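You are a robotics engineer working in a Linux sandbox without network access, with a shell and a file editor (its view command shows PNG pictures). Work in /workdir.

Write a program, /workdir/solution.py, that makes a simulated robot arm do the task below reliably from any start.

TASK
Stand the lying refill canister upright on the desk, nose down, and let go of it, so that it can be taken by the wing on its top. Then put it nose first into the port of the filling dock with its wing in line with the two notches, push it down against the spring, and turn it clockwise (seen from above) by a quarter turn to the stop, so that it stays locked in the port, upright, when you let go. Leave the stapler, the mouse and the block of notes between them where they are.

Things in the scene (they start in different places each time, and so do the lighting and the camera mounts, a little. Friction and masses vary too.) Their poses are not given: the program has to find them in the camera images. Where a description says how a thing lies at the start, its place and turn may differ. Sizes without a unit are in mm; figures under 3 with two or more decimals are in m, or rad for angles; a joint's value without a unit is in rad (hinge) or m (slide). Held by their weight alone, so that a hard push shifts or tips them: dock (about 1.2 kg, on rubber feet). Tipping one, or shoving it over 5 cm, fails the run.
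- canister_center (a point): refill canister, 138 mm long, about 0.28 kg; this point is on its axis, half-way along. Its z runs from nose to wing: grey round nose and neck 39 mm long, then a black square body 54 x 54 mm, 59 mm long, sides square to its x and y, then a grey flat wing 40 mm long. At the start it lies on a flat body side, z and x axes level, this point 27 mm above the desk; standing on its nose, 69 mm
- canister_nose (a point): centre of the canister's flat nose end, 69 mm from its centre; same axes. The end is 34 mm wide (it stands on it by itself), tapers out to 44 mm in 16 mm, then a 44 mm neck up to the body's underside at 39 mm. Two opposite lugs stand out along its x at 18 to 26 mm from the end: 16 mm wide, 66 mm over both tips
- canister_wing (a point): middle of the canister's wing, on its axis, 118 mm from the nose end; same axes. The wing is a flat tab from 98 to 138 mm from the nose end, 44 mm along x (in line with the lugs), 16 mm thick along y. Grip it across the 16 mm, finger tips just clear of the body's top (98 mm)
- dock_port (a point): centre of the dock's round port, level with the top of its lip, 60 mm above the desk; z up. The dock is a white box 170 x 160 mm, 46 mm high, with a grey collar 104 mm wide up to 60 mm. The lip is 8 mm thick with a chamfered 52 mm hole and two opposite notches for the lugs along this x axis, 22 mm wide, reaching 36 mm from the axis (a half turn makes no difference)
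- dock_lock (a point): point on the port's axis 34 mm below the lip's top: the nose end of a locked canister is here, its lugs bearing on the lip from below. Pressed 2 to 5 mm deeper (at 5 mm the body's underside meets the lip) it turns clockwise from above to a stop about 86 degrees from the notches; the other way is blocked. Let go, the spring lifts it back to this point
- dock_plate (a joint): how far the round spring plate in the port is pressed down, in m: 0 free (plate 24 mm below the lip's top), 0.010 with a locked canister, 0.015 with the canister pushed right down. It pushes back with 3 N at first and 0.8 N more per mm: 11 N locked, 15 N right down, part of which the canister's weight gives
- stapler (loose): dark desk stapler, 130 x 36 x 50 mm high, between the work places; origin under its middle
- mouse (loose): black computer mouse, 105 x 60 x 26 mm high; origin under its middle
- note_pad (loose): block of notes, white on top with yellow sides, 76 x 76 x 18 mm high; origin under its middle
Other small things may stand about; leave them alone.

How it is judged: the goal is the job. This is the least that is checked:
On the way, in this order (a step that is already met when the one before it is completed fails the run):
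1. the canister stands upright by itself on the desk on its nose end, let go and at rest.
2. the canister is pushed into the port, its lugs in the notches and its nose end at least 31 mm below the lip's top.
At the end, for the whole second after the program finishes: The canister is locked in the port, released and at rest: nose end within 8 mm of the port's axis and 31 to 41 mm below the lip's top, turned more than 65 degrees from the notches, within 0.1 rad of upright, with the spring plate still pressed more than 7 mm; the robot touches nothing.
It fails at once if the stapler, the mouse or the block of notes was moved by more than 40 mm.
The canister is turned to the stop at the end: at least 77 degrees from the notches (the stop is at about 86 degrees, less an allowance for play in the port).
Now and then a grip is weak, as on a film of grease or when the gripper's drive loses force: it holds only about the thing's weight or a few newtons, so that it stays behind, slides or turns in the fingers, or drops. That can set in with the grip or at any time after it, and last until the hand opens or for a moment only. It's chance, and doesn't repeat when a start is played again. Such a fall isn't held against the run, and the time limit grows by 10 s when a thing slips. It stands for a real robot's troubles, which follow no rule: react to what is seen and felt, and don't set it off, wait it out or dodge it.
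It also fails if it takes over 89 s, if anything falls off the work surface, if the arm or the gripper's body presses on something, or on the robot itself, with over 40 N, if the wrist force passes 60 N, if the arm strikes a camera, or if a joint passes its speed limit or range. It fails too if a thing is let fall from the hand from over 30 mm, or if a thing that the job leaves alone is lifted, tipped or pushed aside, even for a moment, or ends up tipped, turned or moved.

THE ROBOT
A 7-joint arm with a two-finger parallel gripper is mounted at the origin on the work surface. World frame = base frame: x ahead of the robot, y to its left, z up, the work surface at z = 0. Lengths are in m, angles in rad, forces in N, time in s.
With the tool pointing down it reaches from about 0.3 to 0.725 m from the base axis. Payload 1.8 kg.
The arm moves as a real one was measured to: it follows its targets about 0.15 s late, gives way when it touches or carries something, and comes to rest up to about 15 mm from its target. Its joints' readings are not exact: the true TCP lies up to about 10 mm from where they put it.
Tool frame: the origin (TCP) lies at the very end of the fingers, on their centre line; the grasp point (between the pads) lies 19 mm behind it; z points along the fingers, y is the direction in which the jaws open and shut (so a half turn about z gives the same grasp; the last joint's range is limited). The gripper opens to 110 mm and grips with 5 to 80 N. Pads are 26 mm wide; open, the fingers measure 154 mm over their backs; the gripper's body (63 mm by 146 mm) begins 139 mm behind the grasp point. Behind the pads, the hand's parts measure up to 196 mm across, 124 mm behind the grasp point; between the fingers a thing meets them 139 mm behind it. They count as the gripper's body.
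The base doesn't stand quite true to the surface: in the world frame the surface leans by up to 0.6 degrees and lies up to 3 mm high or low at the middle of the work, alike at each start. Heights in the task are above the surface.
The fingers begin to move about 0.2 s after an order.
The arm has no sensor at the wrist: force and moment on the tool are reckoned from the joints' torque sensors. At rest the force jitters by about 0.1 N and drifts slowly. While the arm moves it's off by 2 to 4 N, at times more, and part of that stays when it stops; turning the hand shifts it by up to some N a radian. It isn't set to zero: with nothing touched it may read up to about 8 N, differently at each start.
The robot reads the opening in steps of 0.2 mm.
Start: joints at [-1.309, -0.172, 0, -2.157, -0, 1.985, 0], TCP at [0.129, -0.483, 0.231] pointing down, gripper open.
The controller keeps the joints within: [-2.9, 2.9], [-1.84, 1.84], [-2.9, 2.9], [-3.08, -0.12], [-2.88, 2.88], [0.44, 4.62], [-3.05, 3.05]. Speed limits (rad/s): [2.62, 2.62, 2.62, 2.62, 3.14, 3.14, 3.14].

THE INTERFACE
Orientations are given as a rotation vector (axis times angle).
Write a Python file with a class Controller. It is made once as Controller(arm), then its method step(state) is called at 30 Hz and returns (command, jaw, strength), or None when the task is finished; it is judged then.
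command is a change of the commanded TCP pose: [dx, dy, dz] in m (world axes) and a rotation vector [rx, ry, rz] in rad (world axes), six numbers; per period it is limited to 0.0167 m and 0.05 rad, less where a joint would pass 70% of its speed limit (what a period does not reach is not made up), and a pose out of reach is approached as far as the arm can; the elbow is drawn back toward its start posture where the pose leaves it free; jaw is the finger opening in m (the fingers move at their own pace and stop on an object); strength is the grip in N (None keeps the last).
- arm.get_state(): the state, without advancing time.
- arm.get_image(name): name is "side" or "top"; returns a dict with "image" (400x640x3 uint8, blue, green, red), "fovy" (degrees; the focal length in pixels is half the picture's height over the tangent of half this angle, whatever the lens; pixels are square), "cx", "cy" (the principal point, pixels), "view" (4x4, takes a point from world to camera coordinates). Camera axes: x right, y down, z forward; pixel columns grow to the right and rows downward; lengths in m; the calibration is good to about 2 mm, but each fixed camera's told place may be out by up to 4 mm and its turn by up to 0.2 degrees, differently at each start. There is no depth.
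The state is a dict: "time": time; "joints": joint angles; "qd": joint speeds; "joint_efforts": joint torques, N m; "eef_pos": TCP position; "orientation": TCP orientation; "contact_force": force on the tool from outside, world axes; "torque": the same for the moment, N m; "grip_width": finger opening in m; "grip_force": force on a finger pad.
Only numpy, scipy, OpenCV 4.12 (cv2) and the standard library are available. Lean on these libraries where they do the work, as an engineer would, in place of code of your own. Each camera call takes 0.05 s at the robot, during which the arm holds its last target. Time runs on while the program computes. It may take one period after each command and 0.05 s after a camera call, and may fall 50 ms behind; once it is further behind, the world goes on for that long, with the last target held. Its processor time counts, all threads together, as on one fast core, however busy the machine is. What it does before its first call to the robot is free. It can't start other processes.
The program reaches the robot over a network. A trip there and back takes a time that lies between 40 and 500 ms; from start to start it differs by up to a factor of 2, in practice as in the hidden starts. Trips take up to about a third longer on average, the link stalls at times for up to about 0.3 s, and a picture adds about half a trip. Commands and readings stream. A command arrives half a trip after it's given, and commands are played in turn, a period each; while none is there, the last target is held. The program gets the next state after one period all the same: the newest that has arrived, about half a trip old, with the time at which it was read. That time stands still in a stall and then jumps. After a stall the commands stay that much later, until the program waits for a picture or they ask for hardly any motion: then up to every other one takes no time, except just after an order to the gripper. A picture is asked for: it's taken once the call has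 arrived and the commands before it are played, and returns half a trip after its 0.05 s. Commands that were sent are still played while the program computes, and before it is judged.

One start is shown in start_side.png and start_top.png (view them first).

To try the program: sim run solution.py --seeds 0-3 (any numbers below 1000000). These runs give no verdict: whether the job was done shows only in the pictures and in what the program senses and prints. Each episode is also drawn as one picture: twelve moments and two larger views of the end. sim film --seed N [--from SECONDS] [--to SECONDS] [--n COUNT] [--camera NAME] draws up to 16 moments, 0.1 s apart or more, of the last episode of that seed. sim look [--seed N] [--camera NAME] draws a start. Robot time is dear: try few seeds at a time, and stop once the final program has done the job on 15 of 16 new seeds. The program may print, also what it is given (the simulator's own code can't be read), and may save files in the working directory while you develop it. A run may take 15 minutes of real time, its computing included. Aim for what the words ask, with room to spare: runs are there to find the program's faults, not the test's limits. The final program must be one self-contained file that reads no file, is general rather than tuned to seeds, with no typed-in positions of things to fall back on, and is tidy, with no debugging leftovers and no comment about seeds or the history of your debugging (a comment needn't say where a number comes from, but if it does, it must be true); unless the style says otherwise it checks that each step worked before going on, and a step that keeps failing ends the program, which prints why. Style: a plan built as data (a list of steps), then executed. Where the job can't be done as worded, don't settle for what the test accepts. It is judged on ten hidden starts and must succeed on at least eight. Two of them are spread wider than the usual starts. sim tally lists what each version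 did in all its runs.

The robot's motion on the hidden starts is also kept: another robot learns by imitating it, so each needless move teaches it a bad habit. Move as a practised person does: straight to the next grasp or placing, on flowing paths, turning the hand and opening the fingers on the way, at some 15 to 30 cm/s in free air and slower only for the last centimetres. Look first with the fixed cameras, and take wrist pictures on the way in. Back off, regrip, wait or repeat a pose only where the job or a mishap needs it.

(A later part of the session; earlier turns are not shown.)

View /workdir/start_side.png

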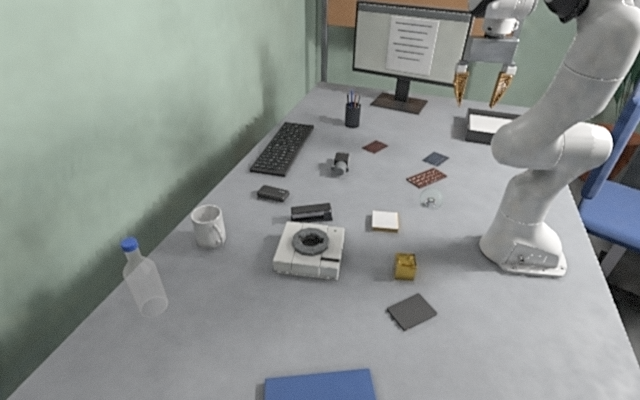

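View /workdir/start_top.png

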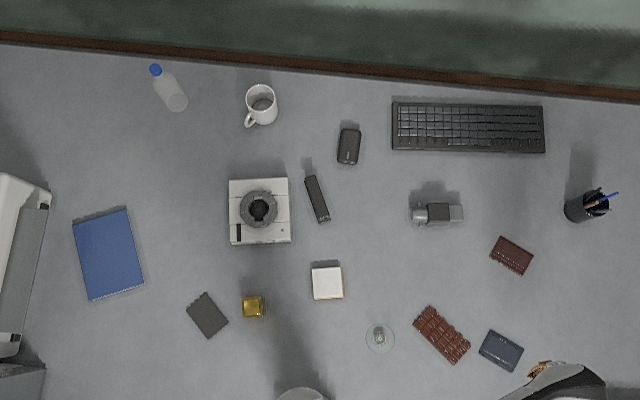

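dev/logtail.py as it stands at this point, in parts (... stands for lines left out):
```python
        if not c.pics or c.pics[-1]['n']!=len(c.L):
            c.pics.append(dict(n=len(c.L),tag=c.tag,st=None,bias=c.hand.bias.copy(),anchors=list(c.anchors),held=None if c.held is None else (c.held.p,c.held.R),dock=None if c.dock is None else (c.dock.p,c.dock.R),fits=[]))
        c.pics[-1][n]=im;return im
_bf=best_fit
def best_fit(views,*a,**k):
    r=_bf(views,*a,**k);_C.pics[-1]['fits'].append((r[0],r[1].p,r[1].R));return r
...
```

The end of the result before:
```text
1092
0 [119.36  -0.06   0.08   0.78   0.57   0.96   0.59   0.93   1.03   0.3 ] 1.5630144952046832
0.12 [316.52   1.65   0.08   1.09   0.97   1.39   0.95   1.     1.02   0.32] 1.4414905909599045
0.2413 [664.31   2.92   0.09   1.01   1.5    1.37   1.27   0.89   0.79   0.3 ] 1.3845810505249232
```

```bash
cd /workdir/dev; sed -i '/^for off in/,$d' an10.py; cat >> an10.py <<'E'
Kq0=np.array([40,30,50,25,35,25,10.])
def show(n,r): print(n,r.x,np.sqrt(2*r.cost/len(D)/6))
show('diag',least_squares(lambda p:res(np.r_[0,0,p],.24,Kq0),[.1]+[.3]*7,loss='soft_l1'))
for kx,kr in ((750,15),(400,15),(1000,15),(1000,50)):
  for off in (.2413,.15):
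    show((kx,kr,off),least_squares(lambda p:res(np.r_[kx,kr,p],off,Kq0),[.1]+[1.]*7,loss='soft_l1'))
show('free',least_squares(lambda p:res(np.r_[1000,p[:9]],p[9],Kq0*np.exp(p[10:])),[15,.1]+[1.]*7+[.24]+[0.]*7,loss='soft_l1',x_scale=[10,.1]+[1]*7+[.1]+[1]*7,max_nfev=40))
E
python3 an10.py
```

```text
1092
diag [0.09 0.12 0.19 0.26 0.13 0.63 0.55 0.23] 1.7128152885455992
(750, 15, 0.2413) [0.09 1.13 1.77 1.5  1.33 1.12 1.05 0.52] 1.4134846546812798
(750, 15, 0.15) [0.09 1.43 1.58 1.86 1.18 1.33 1.35 0.55] 1.4704815607880215
(400, 15, 0.2413) [0.08 1.01 1.31 1.27 0.89 1.09 1.07 0.52] 1.456439804147921
(400, 15, 0.15) [0.08 1.23 1.24 1.5  0.95 1.26 1.27 0.55] 1.4681041362364609
(1000, 15, 0.2413) [0.09 1.19 2.03 1.65 1.48 1.14 1.04 0.52] 1.4132905532261573
(1000, 15, 0.15) [0.09 1.45 1.7  2.04 1.14 1.35 1.37 0.54] 1.4996310838093145
(1000, 50, 0.2413) [0.09 1.25 2.23 1.52 1.46 1.63 1.71 1.07] 1.5156856625813544
(1000, 50, 0.15) [0.09 1.85 2.17 2.3  1.3  2.01 2.1  1.1 ] 1.5774830150438999
free [-0.02  0.09  1.13  2.38  9.97  1.54  0.69  1.31  0.14  0.23  0.1   0.6   2.09 -0.39 -0.21  0.56 -0.65] 1.3669034327576888
```

```bash
cd /workdir/dev; python3 - <<'E'
from ed import Ed
e=Ed()
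e.rep('''STICTION = np.array([.001, .004, .002, .002, .010, .014, .018])     # how far a joint stops short, rad
''','''# The arm behaves like springs in its joints and at its flange, held back by joint friction.
JOINT_SPRINGS = np.array([40, 30, 50, 25, 35, 25, 10])              # N m/rad
FLANGE_SPRINGS = np.array([750, 750, 750, 15, 15, 15])              # N/m and N m/rad
FRICTION = np.array([0.9, 1.5, 1.2, 1.15, 0.95, 0.9, 0.42])         # N m
''')
e.rep("TOOL_LENGTH = 0.3483\n","TOOL_LENGTH = 0.3483        # from the last joint's frame to the TCP\nHAND_LENGTH = 0.2413        # from the flange to the TCP\n")
e.rep("STOP_ANGLE = np.radians(86)\n","STOP_ANGLE = np.radians(86)\nWEIGHT = 2.7\nDESK_LEAN = np.array([0.0, 0.0062, 0.0])    # the desk's rise per m in the arm's frame, measured by touch\n")
e.rep('''def sweep(start, end):''','''def spring_lead(J, tool, torques):
    """How far the command must lead the tool for the arm's springs to give these joint torques."""
    at_flange = np.r_[J[:3] + np.cross(J[3:].T, -HAND_LENGTH * tool.R[:, 2]).T, J[3:]]
    return J @ np.linalg.solve(np.diag(JOINT_SPRINGS) + (at_flange.T * FLANGE_SPRINGS) @ at_flange, torques)


def sweep(start, end):''')
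e.fn('sweep','''
def sweep(start, end):
    """Poses from start to end in a line, bowed outwards if that passes close to the base; the hand leans late."""
    middle = flat(start.p + end.p) / 2
    shortfall = min(0.5, np.linalg.norm(flat(start.p)), np.linalg.norm(flat(end.p)) + 0.05) - np.linalg.norm(middle)
    bow = max(shortfall, 0) * unit(middle)
    level = tool_pose(end.p, -Z, end.R[:, 1])
    if np.linalg.norm(end.p - start.p) < 0.3:
        level = end
    lean = (level.inv() @ end)
    return [(start.towards(level, s) @ Pose(np.zeros(3), np.eye(3)).towards(lean, s ** 3)).shifted(4 * s * (1 - s) * bow)
            for s in (0.25, 0.5, 0.75)] + [end]
'''.replace('''    level = tool_pose(end.p, -Z, end.R[:, 1])
    if np.linalg.norm(end.p - start.p) < 0.3:
        level = end
    lean = (level.inv() @ end)
    return [(start.towards(level, s) @ Pose(np.zeros(3), np.eye(3)).towards(lean, s ** 3)).shifted(4 * s * (1 - s) * bow)
            for s in (0.25, 0.5, 0.75)] + [end]
''','''    level = tool_pose(end.p, -Z, end.R[:, 1]) if np.linalg.norm(end.p - start.p) > 0.3 else end
    return [(start.towards(level, s) @ level.inv() @ level.towards(end, s ** 3)).shifted(4 * s * (1 - s) * bow)
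            for s in (0.25, 0.5, 0.75)] + [end]
'''))
e.rep("                                + 8 * np.maximum(q[:, 3] + 1.1, 0)\n","                                + 8 * np.maximum(q[:, 3] + 1.1, 0) + 6 * np.maximum(np.abs(q[:, 2]) - 1.2, 0)\n")
e.rep('''    origins = joint_frames(q[None])[0, :, :3, 3]
    spine = [tool.apply([0, 0, -.27]), tool.apply([0, 0, -.39]), *origins[[4, 3, 2, 1]]]
    for a, b, radius in zip(spine, spine[1:], (.05, .06, .07, .07, .07)):
        parts.append((np.r_[a + radius * BALL, b + radius * BALL], False))
''','''    frames = [Pose(T[:3, 3], T[:3, :3]) for T in joint_frames(q[None])[0]]
    shoulder, upper, elbow, wrist = frames[1:5]
    for a, b, radius in ((tool.apply(-.27 * Z), tool.apply(-.39 * Z), .05),
                         (tool.apply(-.35 * Z), wrist.p, .06),
                         (wrist.apply(.075 * Y), wrist.apply([0, .06, -.17]), .06),
                         (wrist.apply([0, .02, -.2]), wrist.apply(-.36 * Z), .07),
                         (elbow.apply(-.06 * Z), elbow.apply(.06 * Z), .08),
                         (upper.p, shoulder.p, .09)):
        parts.append((np.r_[a + radius * BALL, b + radius * BALL], False))
''')
# fingers: uncertainty from the match quality
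e.rep('''"""How far the fingers near a place are seen from where they should be, or None if unseen."""''','''"""How far the fingers near a place are seen from where they should be, and how doubtful that is."""''')
e.rep('''        if drawn.sum() < 220 * zoom ** 2:
            return None
''','''        if drawn.sum() < 220 * zoom ** 2:
            return None
''')
e.rep('''        return offset @ self.R[:2] * (self.R[2] @ (place - self.eye)) / self.f
''','''        miss = offset @ self.R[:2] * (self.R[2] @ (place - self.eye)) / self.f
        return miss, np.interp(best, (0.7, 0.85, 0.92), (0.01, 0.003, 0.0015))
''')
e.rep('''            miss = view.find_fingers(robot_parts(tool, self.hand.width, self.hand.q) + solids, place)
            if miss is not None:
                ray = unit(place - view.eye)
                noise = 0.0015 ** 2 * np.eye(3) + np.outer(ray, ray)
''','''            sighting = view.find_fingers(robot_parts(tool, self.hand.width, self.hand.q) + solids, place)
            if sighting:
                miss, doubt = sighting
                ray = unit(place - view.eye)
                noise = doubt ** 2 * np.eye(3) + np.outer(ray, ray)
''')
# motion
e.rep("        self.opening = self.width\n","        self.load, self.felt_load = 0.0, 0.0    # weight in the fingers, and the same eased in\n        self.opening = self.width\n")
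e.rep("its trim, and a lead for joint stiction.","its trim, and a lead for friction and load.")
e.rep('''np.clip(dq / (0.3 * STICTION), -0.4, 0.4), -1, 1)
        change = self.sent.twist_to(trimmed.moved(J @ (STICTION * self.drag)))
''','''np.clip(dq / 0.004, -0.4, 0.4), -1, 1)
        self.felt_load += 0.3 * (self.load - self.felt_load)
        lead = spring_lead(J, trimmed, FRICTION * self.drag + J[2] * self.felt_load)
        change = self.sent.twist_to(trimmed.moved(lead))
''')
e.rep("    GAIN = 2.2 ","    GAIN = 1.8 ")
e.rep("        self.opening, self.servo = opening, np.zeros(6)\n","        self.opening, self.servo, self.load = opening, np.zeros(6), 0.0\n")
e.rep('''        self.held = Pose(held.p * [1, 0, 1], rot(np.cross(across, Y), 1) @ held.R)
''','''        self.held = Pose(held.p * [1, 0, 1], rot(np.cross(across, Y), 1) @ held.R)
        self.hand.load = WEIGHT
''')
e.rep('''        yield from hand.travel(legs, landed)
        yield from hand.relax()
''','''        yield from hand.travel(legs, landed)
        hand.load = 0.0
        yield from hand.relax()
''')
e.rep('''        yield from hand.settle(0.005, 0.4)
        self.keep_hold()
''','''        hand.servo[2] = 0
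        yield from hand.settle(0.02, 0.4)
        self.keep_hold()
''')
e.rep('''        hand, to_tool = self.hand, self.held.inv()
        routes = [[self.in_port(-0.018,''','''        hand, to_tool = self.hand, self.held.inv()
        hand.bias = hand.bias - DESK_LEAN @ (self.dock.p - self.canister.p) * Z
        routes = [[self.in_port(-0.020,''')
e.rep("high = hand.goal, hover.p[2] + 0.018","high = hand.goal, hover.p[2] + 0.02")
e.rep('''            if tick < 40 and not guided and off > 0.002:
                floor = self.in_port(0.012 if off < 0.006 else -0.002).p[2]
                wanted = np.clip(3.0 * (height - floor), 0, wanted)
''','''            if tick < 40 and not guided:
                wanted *= np.interp(off, (0.002, 0.008), (1, 0.4)) if depth > -0.012 else 1
''')
e.rep("slip[2] < -0.007","slip[2] < -0.010")
e.rep("self.align(side, 0.016)","self.align(side)");e.rep("self.align(side, 0.024)","self.align(side)")
e.rep("def align(self, side, reach):","def align(self, side):");e.rep("[expected], grid(reach, 0.002), spread)","[expected], grid(0.03, 0.002), spread)")
e.rep("range(-40, 13, 3)), grid(0.015, 0.003))","range(-78, 13, 3)), grid(0.012, 0.003))")
e.rep("if side.match(DOCK, self.dock)[0] < 0.4:","if side.match(DOCK, self.dock)[0] < 0.35:")
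e.fn('turn','''
    def turn(self):
        """Turn about the port's axis, pressing on: gently until the lugs are under the lip, and into the stop.

        The torque reading drifts as the hand turns, so only its rise over the last 15 degrees counts.
        """
        hand = self.hand
        hand.servo = np.zeros(6)
        start, first = hand.goal, self.turn_of(self.carried())
        pivot = self.carried().p
        angle, rate, felt = 0.0, 0.0, [(np.degrees(first), hand.torque[2])] * 3
        while first + angle < STOP_ANGLE + 0.4:
            self.keep_hold()
            if hand.width > 0.019:
                raise Mishap("the wing has forced the fingers apart")
            wanted = np.clip(min(0.3 + 2.2 * angle, 3.0 * (STOP_ANGLE + 0.1 - first - angle)), 0.25, TURN_RATE)
            rate += np.clip(wanted * hand.fresh - rate, -0.3, 0.12)
            angle += rate * DT
            start = start.shifted(np.clip(hand.force[2] - self.free_force[2] - PRESS_FORCE, -4, 4) * 0.0008 * DT * Z)
            hand.goal = Pose(pivot, rot(Z, -angle)) @ start.shifted(-pivot)
            yield
            reached = np.degrees(self.turn_of(self.carried()))
            felt.append((reached, hand.torque[2]))
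            angles, torques = np.array(felt).T
            smooth = ndimage.uniform_filter1d(torques, 3, mode="nearest")
            rise = smooth[-2] - smooth[angles > reached - 15].min()
            if reached > 92 or rise > np.interp(reached, (81, 85), (BLOCKED_TORQUE, STOP_TORQUE)):
                break
        reached = np.degrees(self.turn_of(self.carried()))
        self.say(f"turned by {reached:.0f} degrees")
        if reached < 81:
            raise Mishap("it is blocked short of the stop")
''')
e.rep("STOP_TORQUE = 0.5","STOP_TORQUE = 0.45          # N m; the dock itself starts to turn at about twice this\nBLOCKED_TORQUE = 0.75")
e.fn('best_fit','''
def best_fit(views, trials, slides, spread=ON_DESK):
    """The likeliest of some canister poses and their slides, refined: (likeness, pose).

    A view counts for less the less it shows of the canister.
    """
    scores = np.array([[view.likeness(trial, slides) for view in views] for trial in trials])
    weights = [(view.shown(trials[0]) * max(best, 0)) ** 2 + 1e-4 for view, best in zip(views, scores.max((0, 2)))]
    scores = np.average(scores, axis=1, weights=weights)
    k, j = np.unravel_index(scores.argmax(), scores.shape)
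    useful = [view for view, weight in zip(views, weights) if weight > 0.2 * max(weights)]
    pose = refine(useful, CANISTER, trials[k].shifted(slides[j]), spread)
    return np.average([view.likeness(pose)[0] for view in views], weights=weights), pose
''')
e.rep('''def likeness(views, pose, slides=NO_SLIDE, weights=None):
    return np.average([view.likeness(pose, slides) for view in views], axis=0, weights=weights)


''','')
e.rep("            if turned[0] > fit[0] + 0.06:","            if turned[0] > fit[0] + 0.08:")
e.rep("                self.say(f\"could not {step.name}: {mishap}\")\n","                self.say(f\"could not {step.name}: {mishap}\")\n                yield from self.hand.halt()\n")
e.fn('search','''
    def search(self):
        """Look where the canister was; if it is not plainly there, move the arm aside and search the desk."""
        hand, last = self.hand, self.canister
        yield from hand.wait(0.3)
        if np.linalg.norm(flat(last.p - self.dock.p)) < 0.04:
            side = self.look_at_port()
            score, seen = self.sight_in_port(side, np.radians(range(-6, 174, 12)))
            if score > FAIR_LIKENESS and self.is_in_port(seen):
                self.sight_hand([side], seen)
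                return self.make_plan(seen)
        elif hand.pose.p[2] > last.p[2] + 0.05:
            views = self.look(last.p)
            score, seen = best_fit(views, yawed(resting(last), range(-24, 25, 4)), grid(0.03, 0.002))
            flipped = best_fit(views, yawed(seen, [180]), grid(0.004, 0.002))[0]
            if score > GOOD_LIKENESS + 0.08 and (tilt(seen) < 0.3 or score > flipped + 0.03):
                self.sight_hand(views, seen)
                return self.make_plan(seen)
        bearing = max(heading(last.p) - 0.9, Q_REST[0])
        aside = rot(Z, bearing) @ [0.47, 0, 0.23]
        routes = [sweep(hand.goal, tool_pose(aside, -Z, rot(Z, a) @ Y)) for a in np.arange(8) * np.pi / 4]
        yield from hand.travel([Leg(pose, FAST, BODY_OPENING) for pose in routes[self.easiest(routes, steps=3)]])
        yield from hand.settle(0.01, 0.3)
        fits = find_canister(self.look(last.p), [LYING, ON_LUG, STANDING])
        if not fits or fits[0][0] < GOOD_LIKENESS:
            raise Mishap("it is not to be seen")
        self.make_plan(fits[0][1])
''')
e.save()
t=open('logtail.py').read()
t=t.replace("_bf=best_fit","""_ff=View.find_fingers
def _f2(s,*a):
    r=_ff(s,*a)
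    if r: print('      fingers',(r[0]*1e3).round(1),'+-%.1f'%(r[1]*1e3))
    return r
_bf=best_fit""")
open('logtail.py','w').write(t)
E
python3 sweep.py | cut -c1-200 | head -5
./run.sh 0-1 | grep -v 'done:\|drawn';./run.sh 5-6 | grep -v 'done:\|drawn';python3 dk.py 0 1 5 6; python3 tr.py 0 4 | cut -c1-170 | awk '$1>3'
```

```text
0.42 0.14 12/12/ -72: 2.8 12/12/  78: 2.9 30/60/   0: 8.4 45/45/   0: 5.9 45/45/  -0: 5.0 38/52/ -30: 5.1 38/52/ -60: 5.5 38/52/  90: 5.6 38/52/  30: 6.0 38/52/   0: 6.0 22/68/   0: 8.0 22/68/   0: 7.
0.42 0.38 22/68/ -60: 7.4 22/68/ -90: 7.7 22/68/  60: 7.4 45/45/ 120: 5.5 45/45/  -0: 5.5 38/52/   0: 5.5 30/60/ -30: 6.0 30/60/ -60: 6.7 30/60/  60: 6.8 30/60/  30: 6.3 30/60/   0: 7.0 22/68/   0: 7.
0.65 0.14 30/60/ -90: 6.1 30/60/  90: 5.3 30/60/  60: 5.3 45/45/   0: 5.2 38/52/  -0: 5.7 22/68/ -30: 7.7 12/12/ -78: 3.7 12/12/  72: 3.4 22/68/  30: 7.5 38/52/   0: 5.8 30/60/ -30: 5.8 30/60/ -60: 5.
0.62 0.34 30/60/ -90: 5.8 30/60/ 120: 5.0 30/60/  90: 5.2 38/52/  30: 5.5 38/52/  -0: 5.4 22/68/ -30: 9.1 12/12/ -61: 4.0 12/12/  89: 4.4 12/12/  59: 3.7 22/68/   0: 9.0 38/52/   0: 6.8 38/52/ -30: 6.
0.42 -0.14 12/12/  72: 2.4 30/60/   0: 7.1 45/45/   0: 5.4 45/45/   0: 4.8 38/52/ -30: 4.9 38/52/ -60: 5.2 38/52/  60: 5.3 38/52/  30: 5.3 38/52/   0: 5.4 38/52/   0: 6.1 22/68/ -30: 7.4 12/12/ -78: 2
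seed 0: ran (26.42 s, 1.03 s of it while the program computed)
  peaks (forces smoothed over 0.04 s; joint_speed as a share of its limit): {'wrist_N': 22.2, 'joint_speed': 0.59}
  printed:
      0.3 s  the canister is lying at [ 0.498 -0.096  0.027]
          hand True [ 2.5 -2.   0. ] -> [-1.4  6.2 -1.1]
          down 0.85 ['top', 'side'] (array([-3.9, -0.7,  3.1]), np.float64(0.5))
          hand True [-1.4  6.2 -1.1] -> [-2.9  5.9  3.3]
          hand True [-2.9  5.9  0.9] -> [-1.9  3.   1. ]
          align [-1.9  3.   1. ] -> [-3.1  0.5  1. ] score 0.55 held [-1.5 -0.  35.4]
          port 0.38 depth 23.3 turn -0.7 felt 21.3 dock [0.5144 0.2883 0.06  ]
     18.3 s  it is caught on the lip by its lugs
          align [-3.1  0.5  1. ] -> [-7.4  6.1  1. ] score 0.28 held [-1.5 -0.  32.1]
          port 0.43 depth 38.3 turn -2.1 felt 36.4 dock [0.5144 0.2883 0.06  ]
     23.1 s  turned by 89 degrees
          port 0.61 depth 37.3 turn 85.0  dock [0.5144 0.2883 0.06  ]
     25.0 s  seen 37 mm deep, turned by 85 degrees
     25.0 s  the canister is locked in the port
    KEY 00ef824b
seed 1: ran (26.54 s, 0.91 s of it while the program computed)
  peaks (forces smoothed over 0.04 s; joint_speed as a share of its limit): {'wrist_N': 19.95, 'joint_speed': 0.54}
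  printed:
      0.3 s  the canister is lying at [0.47  0.367 0.027]
          hand True [-1.4  0.9  0. ] -> [-6.   8.8  4.3]
          down 0.77 ['top', 'side'] (array([ 1.9,  0.6, -8. ]), np.float64(0.8))
          hand True [-6.   8.8  4.3] -> [-9.6  8.7  3.6]
          hand True [-9.6  8.7  7.8] -> [-12.7  30.6   6.2]
          align [-12.7  30.6   6.2] -> [-9.3 17.4  6.2] score 0.53 held [ 1.2  0.  35.7]
          port 0.35 depth 43.6 turn 8.2 felt 38.0 dock [ 0.6047 -0.2981  0.06  ]
     23.5 s  turned by 89 degrees
          port 0.41 depth 33.0 turn 89.5  dock [ 0.6047 -0.2981  0.06  ]
     25.1 s  seen 33 mm deep, turned by 89 degrees
     25.1 s  the canister is locked in the port
    KEY 02d1dc60
2 run
seed 5: ran (26.47 s, 1.07 s of it while the program computed)
  peaks (forces smoothed over 0.04 s; joint_speed as a share of its limit): {'wrist_N': 23.54, 'joint_speed': 0.59}
  printed:
      0.3 s  the canister is lying at [0.596 0.277 0.027]
          hand True [-0.1 -0.3  0. ] -> [-0.8 -0.8  2.1]
          down 0.69 ['top', 'side'] (array([-0.7, -0.9,  1.3]), np.float64(0.8))
          hand True [-0.8 -0.8  2.1] -> [-4.9  0.  -0.4]
          hand True [-4.9  0.   3.2] -> [-7.5 11.6  2.4]
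          align [-7.5 11.6  2.4] -> [-5.2  8.   2.4] score 0.62 held [ 3.4  0.  33.4]
          port 0.31 depth 38.8 turn -4.5 felt 39.6 dock [ 0.5393 -0.296   0.06  ]
     23.5 s  turned by 87 degrees
          port 0.34 depth 35.1 turn 82.5  dock [ 0.5393 -0.296   0.06  ]
     25.1 s  seen 35 mm deep, turned by 82 degrees
     25.1 s  the canister is locked in the port
    KEY 01652094
seed 6: ran (25.52 s, 1.18 s of it while the program computed)
  peaks (forces smoothed over 0.04 s; joint_speed as a share of its limit): {'wrist_N': 26.86, 'joint_speed': 0.57}
  printed:
      0.3 s  the canister is lying at [ 0.539 -0.156  0.027]
          hand True [ 0.  -1.2  0. ] -> [-7.3  2.1 -1.5]
          down 0.75 ['top'] (array([ 1.2, -5.5,  7.2]), np.float64(1.4))
          hand True [-7.3  2.1 -1.5] -> [-6.1  2.2  1.6]
          hand True [-6.1  2.2 -0.3] -> [-8.  -2.4 -0.1]
          align [-8.  -2.4 -0.1] -> [-10.2  -0.1  -0.1] score 0.36 held [-7.2  0.  34.4]
          port 0.42 depth 39.4 turn -4.2 felt 39.9 dock [0.5324 0.1402 0.06  ]
     22.1 s  turned by 87 degrees
          port 0.54 depth 32.7 turn 86.9  dock [0.5324 0.1402 0.06  ]
     24.1 s  seen 33 mm deep, turned by 87 degrees
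     24.1 s  the canister is locked in the port
    KEY 003a57a1
2 run
0 dock moved [ 0.5 -0.2] -0.9 peakT 1.22 midT 0.35 maxturn 90.3 nose@16 [-1.8  0.5] bottom [ -0.1   0.8 -36.4] Flat [-4.4 -2.3 20. ] dock [0.51 0.29]
1 dock moved [ 0.6 -1.3] -0.3 peakT 1.01 midT 0.36 maxturn 91.0 nose@16 [-0.  1.] bottom [  1.5   0.9 -37.8] Flat [-3.1  0.2 23.1] dock [ 0.6 -0.3]
5 dock moved [ 0.8 -0.1] -0.5 peakT 0.00 midT 0.00 maxturn 88.6 nose@16 [-0.5  0.7] bottom [  1.6  -1.4 -39.5] Flat [-2.6  0.6 21. ] dock [ 0.54 -0.3 ]
6 dock moved [0.8 0. ] -1.5 peakT 1.85 midT 0.71 maxturn 89.6 nose@16 [-1.1 -0.6] bottom [  0.6  -0.1 -39.7] Flat [-3.2 -0.7 20.1] dock [0.53 0.14]
 3.09 take_body [ 425.2 -253.8  152.8] e [-31.3 -55.8  10.7] [  0.3   7.1 -14.1] F [-3.   1.8 -6.3] T 0.22 w 90.0 0
 3.23 take_body [ 442.7 -222.9  146.1] e [-26.6 -57.6  10.6] [ -0.9   8.3 -13.5] F [-2.3  0.5 -3.8] T 0.20 w 90.0 0
 3.35 take_body [ 455.6 -193.7  139.5] e [-26.  -60.4  10.8] [ -1.5   9.  -13.4] F [-2.8 -0.5 -6.1] T 0.18 w 90.0 0
 3.48 take_body [ 466.2 -162.7  132.6] e [-25.2 -54.1  12.9] [ -1.4   8.2 -11.7] F [-3.6  1.  -6.2] T 0.30 w 90.0 0
 3.62 take_body [ 477.3 -129.7  125.9] e [-19.  -31.5  19.3] [-0.6  5.1 -7.1] F [-2.9 -1.6 -7.9] T 0.12 w 90.0 0
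 3.76 take_body [ 486.1 -105.8  117.4] e [-12.3  -9.4  26.4] [ 0.1  2.1 -2.5] F [-2.6  0.8 -7.2] T 0.28 w 90.0 0
 3.89 take_body [490.6 -96.2 104.5] e [-9.4 -0.8 29.4] [ 0.3  0.6 -0.3] F [-2.1  0.  -6.8] T 0.20 w 90.0 0
 4.03 take_body [492.7 -95.6  89.2] e [-8.9 -1.1 30. ] [0.2 0.3 0.2] F [-2.6  1.6 -6.9] T 0.32 w 90.0 0
 4.16 take_body [495.9 -95.6  74.1] e [-7.2 -1.9 29.6] [0.2 0.1 0.4] F [-2.   0.5 -6.7] T 0.24 w 90.0 0
 4.29 take_body [498.4 -94.4  58.2] e [-5.4 -1.1 25.1] [0.2 0.1 0.4] F [-1.9 -0.5 -7.8] T 0.12 w 90.0 0
 4.42 take_body [500.4 -93.2  42.9] e [-3.5  0.1 17.8] [0.1 0.2 0.4] F [-2.4  0.3 -8.1] T 0.23 w 90.0 0
 4.56 take_body [502.2 -92.8  30.2] e [-1.7  0.5  9.5] [-0.1  0.3  0.4] F [-2.2 -0.  -7.4] T 0.20 w 90.0 0
 4.69 take_body [503.5 -93.8  21.6] e [-0.4 -0.6  2. ] [-0.1  0.3  0.3] F [-3.1  0.1 -7.3] T 0.28 w 90.0 0
 4.83 take_body [504.6 -94.9  17. ] e [ 0.8 -1.6 -2.5] [-0.1  0.2  0.3] F [-2.9 -0.4 -8. ] T 0.22 w 90.0 0
 4.96 take_body [505.6 -95.3  16.1] e [ 1.8 -2.  -3.4] [-0.1  0.1  0.1] F [-3.3 -0.  -8.3] T 0.30 w 90.0 0
 5.09 take_body [505.8 -95.3  16.2] e [ 1.9 -2.  -3.3] [-0.1  0.1  0.1] F [-3.3 -0.3 -8.2] T 0.28 w 90.0 0
 5.22 take_body [506.5 -95.5  17.7] e [ 2.6 -2.2 -1.8] [-0.1 -0.1  0.1] F [-3.3 -0.9 -7.2] T 0.25 w 87.0 0
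 5.36 take_body [505.6 -95.6  20.3] e [ 1.7 -2.3  0.7] [-0.3 -0.3  0.2] F [-2.3 -1.2 -9.7] T 0.07 w 52.1 50
 5.42 take_body [503.1 -94.6  19.9] e [-0.8 -1.3  0.4] [-0.3 -0.2  0.3] F [-2.8 -1.1 -6. ] T 0.10 w 52.1 50
 5.49 stand_up  [501.7 -94.2  20.1] e [-0.7  0.2 -0.2] [0. 0. 0.] F [-2.  -1.4 -9.7] T 0.09 w 52.1 50
 5.62 stand_up  [500.6 -93.9  20.1] e [-1.8  0.5 -4.5] [ 0.3 -0.3 -0. ] F [ -2.2  -1.  -10.1] T 0.11 w 52.1 50
 5.76 stand_up  [500.7 -93.9  20.4] e [ -1.5   0.7 -17.4] [ 1.7 -1.8 -0.5] F [ -2.3  -0.9 -11.1] T 0.14 w 52.1 50
 5.89 stand_up  [501.7 -94.2  24. ] e [ -0.    0.7 -28.5] [ 4.7 -4.7 -1.4] F [ -2.2  -1.  -12.3] T 0.08 w 52.1 50
 6.03 stand_up  [505.5 -95.5  36. ] e [  4.5   0.  -25.2] [ 8.1 -8.  -2.6] F [ -3.9   0.2 -11.9] T 0.32 w 52.1 50
 6.16 stand_up  [510.2 -94.2  53.5] e [  9.9   2.  -14.2] [ 10.9 -11.3  -3.7] F [-2.4 -0.3 -9.9] T 0.18 w 52.1 50
 6.29 stand_up  [511.1 -92.2  65. ] e [11.6  4.6 -9. ] [ 13.  -14.6  -4.7] F [-1.9 -0.3 -9.4] T 0.11 w 52.1 50
 6.42 stand_up  [507.  -89.2  68.3] e [  8.3   8.3 -12.1] [ 15.2 -16.8  -5.2] F [-4.2 -1.3 -9.1] T 0.18 w 52.1 50
 6.56 stand_up  [503.3 -86.5  72.7] e [  5.3  11.6 -12.9] [ 16.9 -17.8  -5.4] F [ -4.6  -2.3 -10.7] T 0.16 w 52.1 50
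 6.69 stand_up  [500.7 -85.1  81.9] e [ 3.3 13.7 -5.9] [ 16.6 -17.2  -5.2] F [-2.4 -1.1 -9.5] T 0.08 w 52.1 50
 6.83 stand_up  [499.1 -84.3  91. ] e [ 2.2 15.1  3.3] [ 14.9 -15.7  -4.9] F [-2.5 -1.4 -7.7] T 0.10 w 52.1 50
 6.96 stand_up  [497.4 -84.8  94.6] e [ 1.  15.3  7.2] [ 12.9 -13.9  -4.3] F [-3.7 -2.4 -6.2] T 0.12 w 52.1 50
 7.09 stand_up  [496.7 -87.6  90.6] e [ 0.8 13.2  3.5] [ 11.7 -12.3  -3.8] F [-3.2  0.2 -5.7] T -0.03 w 52.1 50
 7.22 stand_up  [496.7 -92.8  83.7] e [ 1.4  8.6 -3. ] [ 11.5 -11.6  -3.7] F [-1.4 -1.3 -7. ] T 0.08 w 52.1 50
 7.36 stand_up  [496.  -98.1  81. ] e [ 1.1  3.9 -4.7] [ 10.8 -10.6  -3.5] F [-2.3 -2.3 -5.9] T 0.06 w 52.1 50
 7.49 stand_up  [495.4 -99.9  80.7] e [ 0.7  2.4 -1.8] [ 7.9 -7.7 -2.5] F [-0.9 -0.8 -4.4] T 0.03 w 52.1 50
 7.62 stand_up  [ 495.3 -100.4   78.8] e [0.6 1.9 1.2] [ 3.7 -3.6 -1.1] F [-0.6  0.1 -6.2] T 0.01 w 52.1 50
 7.76 stand_up  [ 495.8 -100.9   74.1] e [1.1 1.4 1.9] [ 0.9 -0.8 -0.3] F [-1.   0.2 -5.9] T -0.12 w 52.1 50
 7.89 stand_up  [ 499.1 -102.3   68.7] e [4.4 0.  1.8] [ 0.3 -0.2 -0. ] F [-0.6 -0.9 -4.7] T 0.08 w 52.1 50
 8.03 stand_up  [ 498.6 -104.7   68.5] e [ 3.9 -2.4  6.9] [ 0.2  0.  -0.3] F [-1.3 -1.5 -4.2] T 0.01 w 52.1 50
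 8.16 stand_up  [ 496.6 -104.8   67.8] e [ 2.  -2.5 11.6] [ 0.2  0.2 -0.6] F [-0.1 -1.2 -4. ] T 0.12 w 52.1 50
 8.29 stand_up  [ 494.7 -103.5   62.9] e [ 0.  -1.2 12.1] [ 0.2  0.4 -0.4] F [-2.1 -2.  -3. ] T 0.07 w 52.1 50
 8.43 stand_up  [ 493.8 -103.9   62.4] e [-0.5 -0.9  9.3] [-0.3  0.3 -0.1] F [-1.6 -1.1  1.7] T 0.07 w 52.1 50
 8.56 stand_up  [ 493.5 -103.9   62.4] e [-0.1 -0.  -0. ] [-0.2  0.   0.1] F [-0.8  0.5  4.8] T -0.04 w 52.1 50
 8.58 stand_up  [ 493.5 -104.    62.4] e [-0.2 -0.1  0. ] [-0.3  0.   0.1] F [-0.7  0.4  4.4] T 0.02 w 52.1 50
 9.00 let_go    [488.9 -95.9  61.7] e [-0.8 -0.3  0.3] [-0.5 -0.2 -0.3] F [-1.6 -1.6 -2.7] T 0.08 w 51.9 50
 9.13 let_go    [488.9 -95.9  61.7] e [-0.8 -0.3  0.3] [-0.5 -0.3 -0.4] F [-1.7 -1.5 -2.4] T 0.06 w 51.9 50
 9.27 let_go    [488.7 -96.2  62. ] e [-1.  -0.5  0.7] [-0.5 -0.2 -0.4] F [-1.6 -1.3 -0.7] T 0.00 w 66.3 0
 9.40 let_go    [488.5 -96.6  63.3] e [-0.2 -0.2 -0.4] [-0.1  0.1  0.1] F [-1.2 -1.4 -2. ] T 0.05 w 88.5 0
 9.53 let_go    [488.6 -95.8  63.3] e [-0.1  0.5 -6.2] [-0.1  0.6  0.6] F [-0.9 -2.  -2.1] T 0.15 w 89.8 0
 9.67 let_go    [489.4 -94.8  61.7] e [  0.7   1.5 -25.2] [0.2 1.8 2.2] F [-2.4 -2.9 -1.7] T 0.16 w 90.0 0
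 9.80 let_go    [489.4 -95.6  63.7] e [  0.7   0.5 -44.4] [-0.3  3.7  4.4] F [-1.9 -2.7 -2.8] T 0.17 w 90.0 0
 9.93 let_go    [490.7 -97.   74.5] e [  2.   -1.2 -48.6] [-1.1  6.2  7.8] F [-2.7 -2.2 -3.1] T 0.08 w 90.0 0
10.07 let_go    [490.9 -97.8  98.3] e [  2.2  -2.4 -33.7] [-2.   9.1 11.3] F [-1.3 -0.9 -3.5] T 0.05 w 90.0 0
10.20 let_go    [492.8 -97.1 121.4] e [  4.1  -2.  -18.1] [-2. 11. 14.] F [-2.9 -1.5 -3.4] T 0.01 w 90.0 0
10.33 let_go    [493.1 -97.6 133.7] e [  4.4  -2.9 -13.2] [-2.  11.8 15.1] F [-1.3 -0.3 -2. ] T -0.01 w 90.0 0
10.47 let_go    [491.8 -99.2 138.9] e [  3.   -4.8 -13.6] [-2.1 12.2 15.4] F [-1.1  0.9 -4.2] T -0.14 w 90.0 0
10.60 let_go    [ 492.1 -100.3  144. ] e [  3.3  -6.4 -10.8] [-2.2 12.3 15.5] F [-2.  -0.7 -3.3] T -0.01 w 90.0 0
10.73 let_go    [ 492.4 -100.   150.8] e [ 3.6 -6.4 -4.2] [-2.2 12.3 15.5] F [-3.2  0.1 -3.4] T -0.10 w 90.0 0
10.87 let_go    [492.5 -99.1 155.2] e [ 3.7 -5.9  0.2] [-2.3 12.2 15.5] F [-3.5  0.8 -2.8] T -0.11 w 90.0 0
11.00 let_go    [492.1 -98.7 155.4] e [ 3.3 -5.9  0.4] [-2.4 12.3 15.5] F [-1.8  1.2 -6. ] T -0.10 w 90.0 0
11.13 let_go    [491.7 -98.7 154. ] e [ 2.9 -6.2 -1. ] [-2.5 12.4 15.5] F [-3.4  0.4 -4.7] T -0.00 w 90.0 0
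11.27 let_go    [491.5 -98.4 153.2] e [ 2.6 -6.3 -1.8] [-2.7 12.6 15.5] F [-4.1  1.3 -5.1] T 0.01 w 90.0 0
11.40 let_go    [491.  -97.8 153.1] e [ 2.2 -6.1 -1.9] [-2.8 12.6 15.5] F [-2.1  2.  -4.9] T -0.02 w 90.0 0
11.53 let_go    [490.3 -97.  152.9] e [ 1.5 -5.7 -2.1] [-2.6 11.8 14.6] F [-1.5  2.9 -3.9] T -0.01 w 90.0 0
11.67 let_go    [489.6 -96.1 152.3] e [ 0.7 -4.9 -2.7] [-2.   9.  11.1] F [-1.4  2.  -5.6] T 0.03 w 90.0 0
11.79 let_go    [488.3 -94.7 151.9] e [-0.6 -3.5 -3.1] [-1.1  5.1  6.4] F [-0.4  2.3 -6.1] T 0.05 w 90.0 0
11.93 let_go    [485.8 -91.5 152.4] e [-3.1 -0.3 -2.6] [-0.3  1.8  2.6] F [ 0.2  3.  -5.8] T 0.05 w 90.0 0
12.07 let_go    [484.5 -88.2 153.7] e [-4.3  3.  -1.3] [0.1 0.3 1.2] F [-1.   1.9 -6.8] T 0.08 w 90.0 0
12.13 let_go    [484.8 -87.2 154.2] e [-4.   4.  -0.8] [0.1 0.1 0.9] F [-1.2  2.6 -6. ] T 0.10 w 90.0 0
12.41 take_wing [485.3 -87.6 159.3] e [-2.1  4.   0.1] [ 0.1 -0.3  0.4] F [-2.4  3.5 -6. ] T 0.20 w 90.0 0
12.54 take_wing [485.3 -88.3 159. ] e [-2.1  3.4  2.7] [ 0.1 -0.3  0.3] F [-1.2  3.5 -5.8] T 0.18 w 90.0 0
12.68 take_wing [486.3 -88.9 158.5] e [-1.2  3.  12. ] [ 0.  -0.2  0.2] F [-1.6  3.8 -5.5] T 0.17 w 85.2 0
12.81 take_wing [488.6 -90.3 154.5] e [ 1.   2.  22.8] [-0.  -0.1  0.1] F [ 0.   4.7 -5. ] T 0.15 w 50.4 0
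12.94 take_wing [489.3 -91.4 143.9] e [ 1.7  1.2 25.7] [-0.1  0.1 -0.1] F [-0.7  1.8 -4.3] T 0.09 w 46.2 0
13.07 take_wing [488.7 -92.  127.6] e [ 1.   0.7 18.2] [-0.1  0.3 -0.2] F [ 0.1  3.7 -4.3] T 0.11 w 46.1 0
13.21 take_wing [488.2 -92.5 112.3] e [0.6 0.2 6.7] [-0.1  0.4 -0.2] F [-1.1  2.1 -6.1] T 0.10 w 46.1 0
13.34 take_wing [488.7 -93.  103.2] e [ 1.  -0.2 -1.8] [-0.1  0.4 -0.2] F [-3.6  2.3 -5.6] T 0.19 w 46.1 0
13.47 take_wing [490.1 -93.2 101.5] e [ 2.5 -0.4 -3.5] [-0.1  0.2 -0.2] F [-4.2  3.3 -2.8] T 0.22 w 46.1 1
13.61 take_wing [490.2 -93.4 101.6] e [ 2.6 -0.7 -3.4] [-0.1  0.1 -0.2] F [-3.8  3.5 -3.3] T 0.22 w 46.1 1
13.74 take_wing [490.2 -93.3 102.2] e [ 2.5 -0.6 -2.8] [-0.1  0.1 -0.2] F [-2.3  2.9 -5.8] T 0.19 w 46.1 0
13.88 take_wing [489.1 -92.8 104. ] e [ 1.5 -0.1 -1. ] [-0.  -0.1 -0.1] F [-1.3  5.3 -7.4] T 0.22 w 13.9 51
13.94 take_wing [488.  -92.1 104.4] e [ 0.3  0.6 -0.6] [ 0.1 -0.1 -0.1] F [-4.1  3.9 -7.8] T 0.26 w 13.9 50
14.01 carry     [486.5 -91.8 101.8] e [-0.7  0.2 -0.4] [0. 0. 0.] F [-2.6  4.2 -7.8] T 0.21 w 13.9 50
14.14 carry     [485.3 -91.5 101.3] e [-1.9  0.4 -5.6] [0.  0.1 0. ] F [-2.3  4.1 -8.1] T 0.24 w 13.9 50
14.28 carry     [485.7 -91.6 102.1] e [ -1.5   0.4 -21.3] [0. 0. 0.] F [-2.6  3.9 -8.5] T 0.22 w 13.9 50
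14.41 carry     [487.2 -91.6 107.6] e [ -0.1  -0.5 -40.9] [ 0.  -0.1  0. ] F [-1.3  2.3 -9.8] T 0.09 w 13.9 50
14.54 carry     [490.6 -91.9 124.6] e [  2.7  -9.8 -48.7] [ 0.1 -0.2  0.1] F [ -2.7   2.7 -11.1] T 0.20 w 13.9 50
14.68 carry     [492.5 -92.4 151.9] e [  2.9 -34.1 -40.9] [-0.2 -0.3  0.2] F [ -0.1   3.4 -10.2] T 0.18 w 13.9 50
14.81 carry     [492.4 -82.8 180.5] e [  0.5 -58.3 -21.9] [-0.2 -0.4  0. ] F [-1.2  0.5 -5.9] T 0.14 w 13.9 50
14.94 carry     [492.4 -56.7 201.6] e [ -2.1 -68.9  -2.7] [-0.2 -0.5 -0.1] F [-1.3  1.4 -7.5] T 0.14 w 13.9 50
15.07 carry     [493.3 -16.9 210.5] e [ -3.8 -66.4   6.2] [ 0.1 -0.5  0. ] F [-1.8  1.3 -5.9] T 0.10 w 13.9 50
15.21 carry     [493.8  22.7 209.8] e [ -5.8 -64.    5.4] [ 0.1 -0.3  0.1] F [-1.7  1.8 -6.3] T 0.09 w 13.9 50
15.34 carry     [495.3  59.2 206.5] e [ -6.9 -64.7   2.1] [ 0.1 -0.   0.1] F [ -1.7   2.3 -10.2] T 0.13 w 13.9 50
15.47 carry     [498.6  95.6 205.1] e [ -6.3 -65.6   0.7] [0.1 0.  0.1] F [-2.7  1.5 -8.2] T 0.16 w 13.9 50
15.61 carry     [501.5 133.1 205.5] e [ -5.9 -65.3   1.1] [ 0.2 -0.2  0.1] F [-0.   3.5 -7.2] T 0.12 w 13.9 50
15.74 carry     [503.2 171.4 206.1] e [ -6.7 -62.3   2.5] [ 0.4 -0.3  0. ] F [-1.7  2.4 -8.1] T 0.14 w 13.9 50
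15.88 carry     [505.3 206.9 206.3] e [ -6.4 -53.3   6.6] [ 0.1 -0.5  0.2] F [-1.8  3.7 -8.3] T 0.19 w 13.9 50
16.01 carry     [507.6 240.8 205.4] e [ -5.3 -35.5  12.9] [-0.  -0.6  0.3] F [-2.   3.8 -6.7] T 0.16 w 13.9 50
16.14 carry     [510.1 266.9 200.8] e [ -3.4 -18.5  14.3] [-0.  -0.5  0.4] F [-2.1  3.5 -7.8] T 0.13 w 13.9 50
16.27 carry     [512.1 280.5 192. ] e [-1.6 -7.9  7.6] [-0.2 -0.1  0.3] F [-1.2  3.8 -7.5] T 0.13 w 13.9 50
16.40 carry     [514.7 286.6 184.6] e [ 0.9 -2.1  0.2] [-0.2  0.1  0.3] F [-2.7  2.6 -9.1] T 0.14 w 13.9 50
16.51 carry     [516.2 288.5 181.8] e [ 2.4 -0.2 -2.6] [-0.3  0.2  0.2] F [-0.1  3.6 -9.6] T 0.09 w 13.9 50
16.54 insert    [516.4 283.2 181.8] e [ 2.8 -0.2 -2.4] [-0.3  0.2  0.2] F [-0.1  3.3 -9.2] T 0.09 w 13.9 50 n [ 2.6 -5.  18.7] -0.1
16.91 insert    [518.2 283.2 183. ] e [ 3.1 -3.1  2.5] [-0.3 -0.   0.1] F [-1.3  3.1 -9.4] T 0.14 w 13.9 50 n [ 2.5 -5.  18.6] -0.1
17.04 insert    [518.  283.4 182.9] e [ 2.3 -4.2  9.1] [-0.3 -0.   0.1] F [-1.4  2.9 -8.9] T 0.14 w 13.9 50 n [ 2.4 -4.8 18.6] -0.1
17.18 insert    [517.2 284.8 181.3] e [ 1.5 -2.8 14.1] [-0.4  0.   0.1] F [-1.4  2.9 -7.8] T 0.12 w 13.9 50 n [ 1.4 -3.5 16.9] -0.1
17.31 insert    [515.4 286.7 173.7] e [-0.3 -0.9 13.2] [-0.3  0.1  0.1] F [-2.1  2.6 -7.9] T 0.14 w 13.9 50 n [-0.4 -1.4  9.4] -0.1
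17.44 insert    [513.6 287.5 164.8] e [-2.1 -0.1 10.7] [-0.   0.3 -0.1] F [-2.2  0.5 -8.6] T 0.08 w 13.9 50 n [-2.7 -0.1  0.4] 0.1
17.57 insert    [513.6 287.6 158.1] e [-2.1 -0.  10.2] [ 0.1  0.3 -0.2] F [ -2.3   1.4 -10.4] T 0.13 w 13.9 50 n [-2.7  0.2 -6.2] 0.2
17.70 insert    [514.  287.6 152.7] e [-1.7 -0.  11.2] [ 0.2  0.2 -0.2] F [-2.8  3.1 -9.2] T 0.17 w 13.9 50 n [ -2.1   0.3 -11.6] 0.2
17.84 insert    [514.2 287.8 146.4] e [-1.5  0.2 11.5] [ 0.2  0.2 -0.2] F [-2.5  4.5 -8. ] T 0.23 w 13.9 50 n [ -1.8   0.6 -18. ] 0.2
17.98 insert    [515.5 287.3 144.8] e [-0.2 -0.3 16.6] [ 0.2  0.  -0.3] F [-2.   2.3 -0.2] T 0.19 w 13.9 50 n [ -0.2   0.1 -19.5] 0.3
18.11 insert    [516.2 287.  144.2] e [ 0.5 -0.6 21.3] [ 0.2 -0.1 -0.3] F [-1.2  1.6  5.7] T 0.21 w 13.9 50 n [  0.7  -0.2 -20.2] 0.3
18.40 insert    [513.5 291.8 142.9] e [ 0.  0. -0.] [-0. -0.  0.] F [-2.  -0.9 12. ] T 0.20 w 14.0 50 n [ -1.4   4.5 -18.1] 0.5
18.53 insert    [513.7 292.1 143.9] e [ 0.2  0.4 -0.2] [ 0.  -0.1  0. ] F [-3.4  0.9  0.2] T 0.17 w 14.0 50 n [ -1.    4.9 -17.2] 0.4
18.67 insert    [513.5 292.5 144.2] e [-0.   0.8 -4.4] [ 0.  -0.1  0.1] F [-2.2  2.5 -9.5] T 0.15 w 13.9 50 n [ -1.3   5.2 -16.9] 0.4
18.79 insert    [513.7 291.8 144.1] e [ 0.2  0.1 -9.3] [-0.  -0.1  0. ] F [-1.8  3.1 -9.5] T 0.18 w 13.9 50 n [ -1.    4.5 -17. ] 0.4
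18.93 insert    [514.1 291.3 146.3] e [ 0.6 -0.4 -8.6] [-0.1 -0.1 -0. ] F [-0.4  2.  -9.8] T 0.07 w 13.9 50 n [ -0.8   3.9 -14.7] 0.5
19.07 insert    [514.8 291.6 151.7] e [ 1.   0.5 -2.4] [-0.1 -0.2 -0.1] F [-0.3  1.5 -8.9] T 0.06 w 13.9 50 n [ 0.1  4.2 -9.3] 0.5
19.20 insert    [514.5 291.6 154.8] e [-0.9  3.4  5.2] [ 0.1 -0.4 -0.4] F [-1.1  3.5 -8.6] T 0.15 w 13.9 50 n [-0.3  4.2 -6.2] 0.5
19.32 insert    [514.  290.8 154.5] e [-1.7  3.2 10.3] [ 0.1 -0.4 -0.3] F [-1.8  3.6 -8.9] T 0.15 w 13.9 50 n [-1.   3.3 -6.5] 0.3
19.47 insert    [514.2 287.3 149.7] e [-1.5 -0.4 12. ] [-0.1  0.1 -0.1] F [-0.7  3.4 -7.5] T 0.13 w 13.9 50 n [ -1.6  -0.6 -11.4] 0.1
19.60 insert    [515.5 287.9 142.3] e [-0.2  0.3 11.2] [ 0.1  0.3 -0.1] F [ 0.1  4.9 -7. ] T 0.13 w 13.9 50 n [ -0.6   0.4 -18.7] 0.0
19.73 insert    [515.6 288.3 136. ] e [-0.   0.7 11.5] [ 0.1  0.2 -0. ] F [-2.1  3.2 -0.5] T 0.15 w 13.9 50 n [ -0.4   0.9 -25.1] 0.0
19.87 insert    [515.4 288.3 134. ] e [-0.3  0.7 15.7] [0.1 0.1 0. ] F [-2.7  2.4  0.7] T 0.16 w 13.9 50 n [ -0.5   0.9 -27. ] -0.0
20.00 insert    [515.2 288.2 130.8] e [-0.5  0.6 17.5] [ 0.1 -0.1  0. ] F [-2.8  3.   3.7] T 0.18 w 13.9 50 n [ -0.4   0.9 -30.2] -0.0
20.13 insert    [515.1 288.1 127.3] e [-0.6  0.5 17.8] [ 0.2 -0.2  0. ] F [-3.2  3.5  5.9] T 0.19 w 13.9 50 n [ -0.2   0.8 -33.7] -0.0
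20.27 insert    [515.1 288.1 124.8] e [-0.6  0.5 17.9] [ 0.2 -0.3  0. ] F [-4.1  1.8  9.4] T 0.16 w 13.9 50 n [ -0.1   0.8 -36.3] -0.0
20.37 insert    [515.1 288.1 124.7] e [-0.6  0.5 18.4] [ 0.2 -0.3  0. ] F [-4.5  1.  10.8] T 0.13 w 13.9 50 n [ -0.1   0.8 -36.4] -0.0
20.40 turn      [515.1 288.1 124.7] e [-0.6  0.5 18.3] [ 0.2 -0.3  0.3] F [-4.4  1.2 10.5] T 0.12 w 13.9 50 n [ -0.1   0.8 -36.4] -0.1
20.70 turn      [515.1 288.1 124.6] e [-0.5  0.6 17.9] [ 0.1 -0.3  2.8] F [-4.1  1.3 11.8] T 0.08 w 13.9 50 n [ -0.1   0.7 -36.4] -0.1
20.83 turn      [515.1 288.  124.6] e [-0.4  0.6 17.6] [ 0.1 -0.3  6.2] F [-4.4  1.5 12.5] T 0.12 w 13.9 50 n [ -0.    0.7 -36.4] -0.0
20.97 turn      [515.3 288.2 124.6] e [-0.1  0.9 17.3] [ 0.2 -0.3  9.8] F [-4.2  2.6 10.5] T 0.22 w 13.9 50 n [  0.1   1.  -36.4] 0.9
21.10 turn      [515.5 289.3 124.6] e [ 0.3  2.1 17.1] [ 0.3 -0.4 13.1] F [-4.   3.1 10.3] T 0.21 w 13.9 50 n [  0.5   2.3 -36.4] 3.7
21.23 turn      [515.3 290.2 124.6] e [ 0.3  3.2 16.9] [ 0.3 -0.4 16.4] F [-3.8  3.1 11.4] T 0.22 w 13.9 50 n [  0.4   3.5 -36.4] 7.9
21.37 turn      [515.1 291.1 124.6] e [ 0.4  4.2 16.7] [ 0.4 -0.5 18.3] F [-3.9  4.4 12. ] T 0.24 w 13.9 50 n [  0.3   4.6 -36.4] 13.6
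21.50 turn      [515.  291.4 124.6] e [ 0.5  4.6 16.3] [ 0.4 -0.5 19. ] F [-5.2  3.9 13.4] T 0.34 w 13.9 50 n [  0.3   5.  -36.4] 20.6
21.63 turn      [514.5 292.3 124.8] e [ 0.4  5.5 16.1] [ 0.5 -0.5 19.2] F [-6.6  2.1 12.9] T 0.32 w 14.0 50 n [  0.    6.2 -36.3] 28.0
21.77 turn      [514.1 293.  124.8] e [ 0.2  6.3 15.7] [ 0.5 -0.5 19.3] F [-5.4  3.6 15.4] T 0.41 w 14.0 50 n [ -0.3   7.1 -36.2] 35.5
21.90 turn      [514.2 292.5 124.8] e [ 0.6  5.7 15.3] [ 0.5 -0.5 19.4] F [-5.9  1.6 15.7] T 0.36 w 14.0 50 n [  0.    6.6 -36.2] 43.1
22.03 turn      [514.1 292.1 124.9] e [ 0.7  5.3 14.9] [ 0.5 -0.5 19.4] F [-6.   2.9 15.1] T 0.41 w 14.0 50 n [  0.    6.3 -36.2] 50.8
22.17 turn      [513.9 292.3 124.9] e [ 0.8  5.3 14.5] [ 0.5 -0.5 18.9] F [-4.9  1.2 14.2] T 0.33 w 14.0 50 n [  0.    6.5 -36.1] 58.5
22.30 turn      [513.7 292.2 125.1] e [ 0.7  5.1 14.2] [ 0.5 -0.4 16.3] F [-3.4  1.6 14.2] T 0.46 w 14.0 50 n [  0.    6.3 -36. ] 66.0
22.43 turn      [513.6 291.9 125.2] e [ 0.8  4.7 13.9] [ 0.5 -0.4 12.6] F [-2.8  2.2 13.7] T 0.47 w 14.0 50 n [  0.1   5.9 -35.9] 73.0
22.57 turn      [513.7 291.7 125.2] e [ 1.   4.5 13.6] [ 0.5 -0.4  9.3] F [-2.1 -0.  13. ] T 0.38 w 14.0 50 n [  0.4   5.7 -35.8] 78.4
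22.70 turn      [513.8 291.6 125.3] e [ 1.1  4.4 13.2] [ 0.5 -0.4  7.5] F [-1.4  0.6 11. ] T 0.37 w 14.0 50 n [  0.5   5.6 -35.7] 82.1
22.83 turn      [513.7 291.7 125.3] e [ 1.1  4.5 13. ] [ 0.5 -0.4  6.8] F [-2.   2.5 12.4] T 0.47 w 14.0 50 n [  0.5   5.7 -35.7] 84.7
22.97 turn      [513.5 292.3 125.4] e [ 0.9  5.  12.7] [ 0.6 -0.4  6.8] F [-2.   0.1 12.7] T 0.58 w 14.0 50 n [  0.3   6.3 -35.6] 86.7
23.10 turn      [513.5 292.3 125.4] e [ 0.9  5.  12.3] [ 0.6 -0.4  7.2] F [-1.9 -0.7 12.7] T 0.83 w 14.2 50 n [  0.3   6.4 -35.6] 88.2
23.23 leave     [513.4 292.3 125.4] e [0.9 5.  4.1] [ 0.6 -0.4  2.5] F [-2.6  0.7 12. ] T 1.15 w 14.5 51 n [  0.3   6.4 -35.6] 89.5
23.37 leave     [513.5 292.4 125.5] e [ 0.9  5.  -3.9] [ 0.6 -0.3 -1.8] F [-1.5  1.   8.4] T 1.31 w 14.5 51 n [  0.4   6.4 -35.5] 90.3
23.50 leave     [513.6 292.5 125.9] e [ 1.   5.2 -3.5] [ 0.6 -0.4 -1.1] F [ 1.6  1.9 -1.2] T 0.80 w 14.3 50
23.63 leave     [513.8 292.7 127. ] e [ 1.3  5.4 -2.4] [ 0.7 -0.5  0. ] F [ 0.7 -0.1 -0.5] T 0.50 w 14.2 50
23.77 leave     [514.2 292.7 127.7] e [ 0.  0. -0.] [ 0. -0.  0.] F [ 3.   1.3 -1.9] T 0.13 w 35.5 2
23.90 leave     [514.3 292.7 127.8] e [ 0.   0.  -2.8] [ 0. -0.  0.] F [ 2.6  1.6 -2.6] T 0.15 w 45.3 2
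24.03 leave     [514.3 292.7 127.8] e [  0.    0.  -16.1] [ 0. -0.  0.] F [ 2.6  1.4 -3. ] T 0.16 w 45.9 2
24.06 leave     [514.3 292.7 127.8] e [  0.    0.  -39.6] [ 0. -0. -0.] F [ 2.7  1.5 -3.2] T 0.14 w 45.9 2
24.29 leave     [510.6 290.5 137.4] e [ -3.7  -2.2 -50.6] [-0.5  1.1 -0. ] F [ 4.8  0.8 -5.6] T 0.17 w 46.1 0
24.43 leave     [510.  289.9 141.9] e [ -4.3  -2.8 -54.8] [-0.5  1.2 -0. ] F [ 4.8  0.3 -4.7] T 0.14 w 46.1 0
24.57 leave     [510.1 289.4 147.8] e [ -4.1  -3.3 -50. ] [-0.7  1.2  0.1] F [ 4.4  3.5 -7.4] T 0.26 w 46.1 0
```

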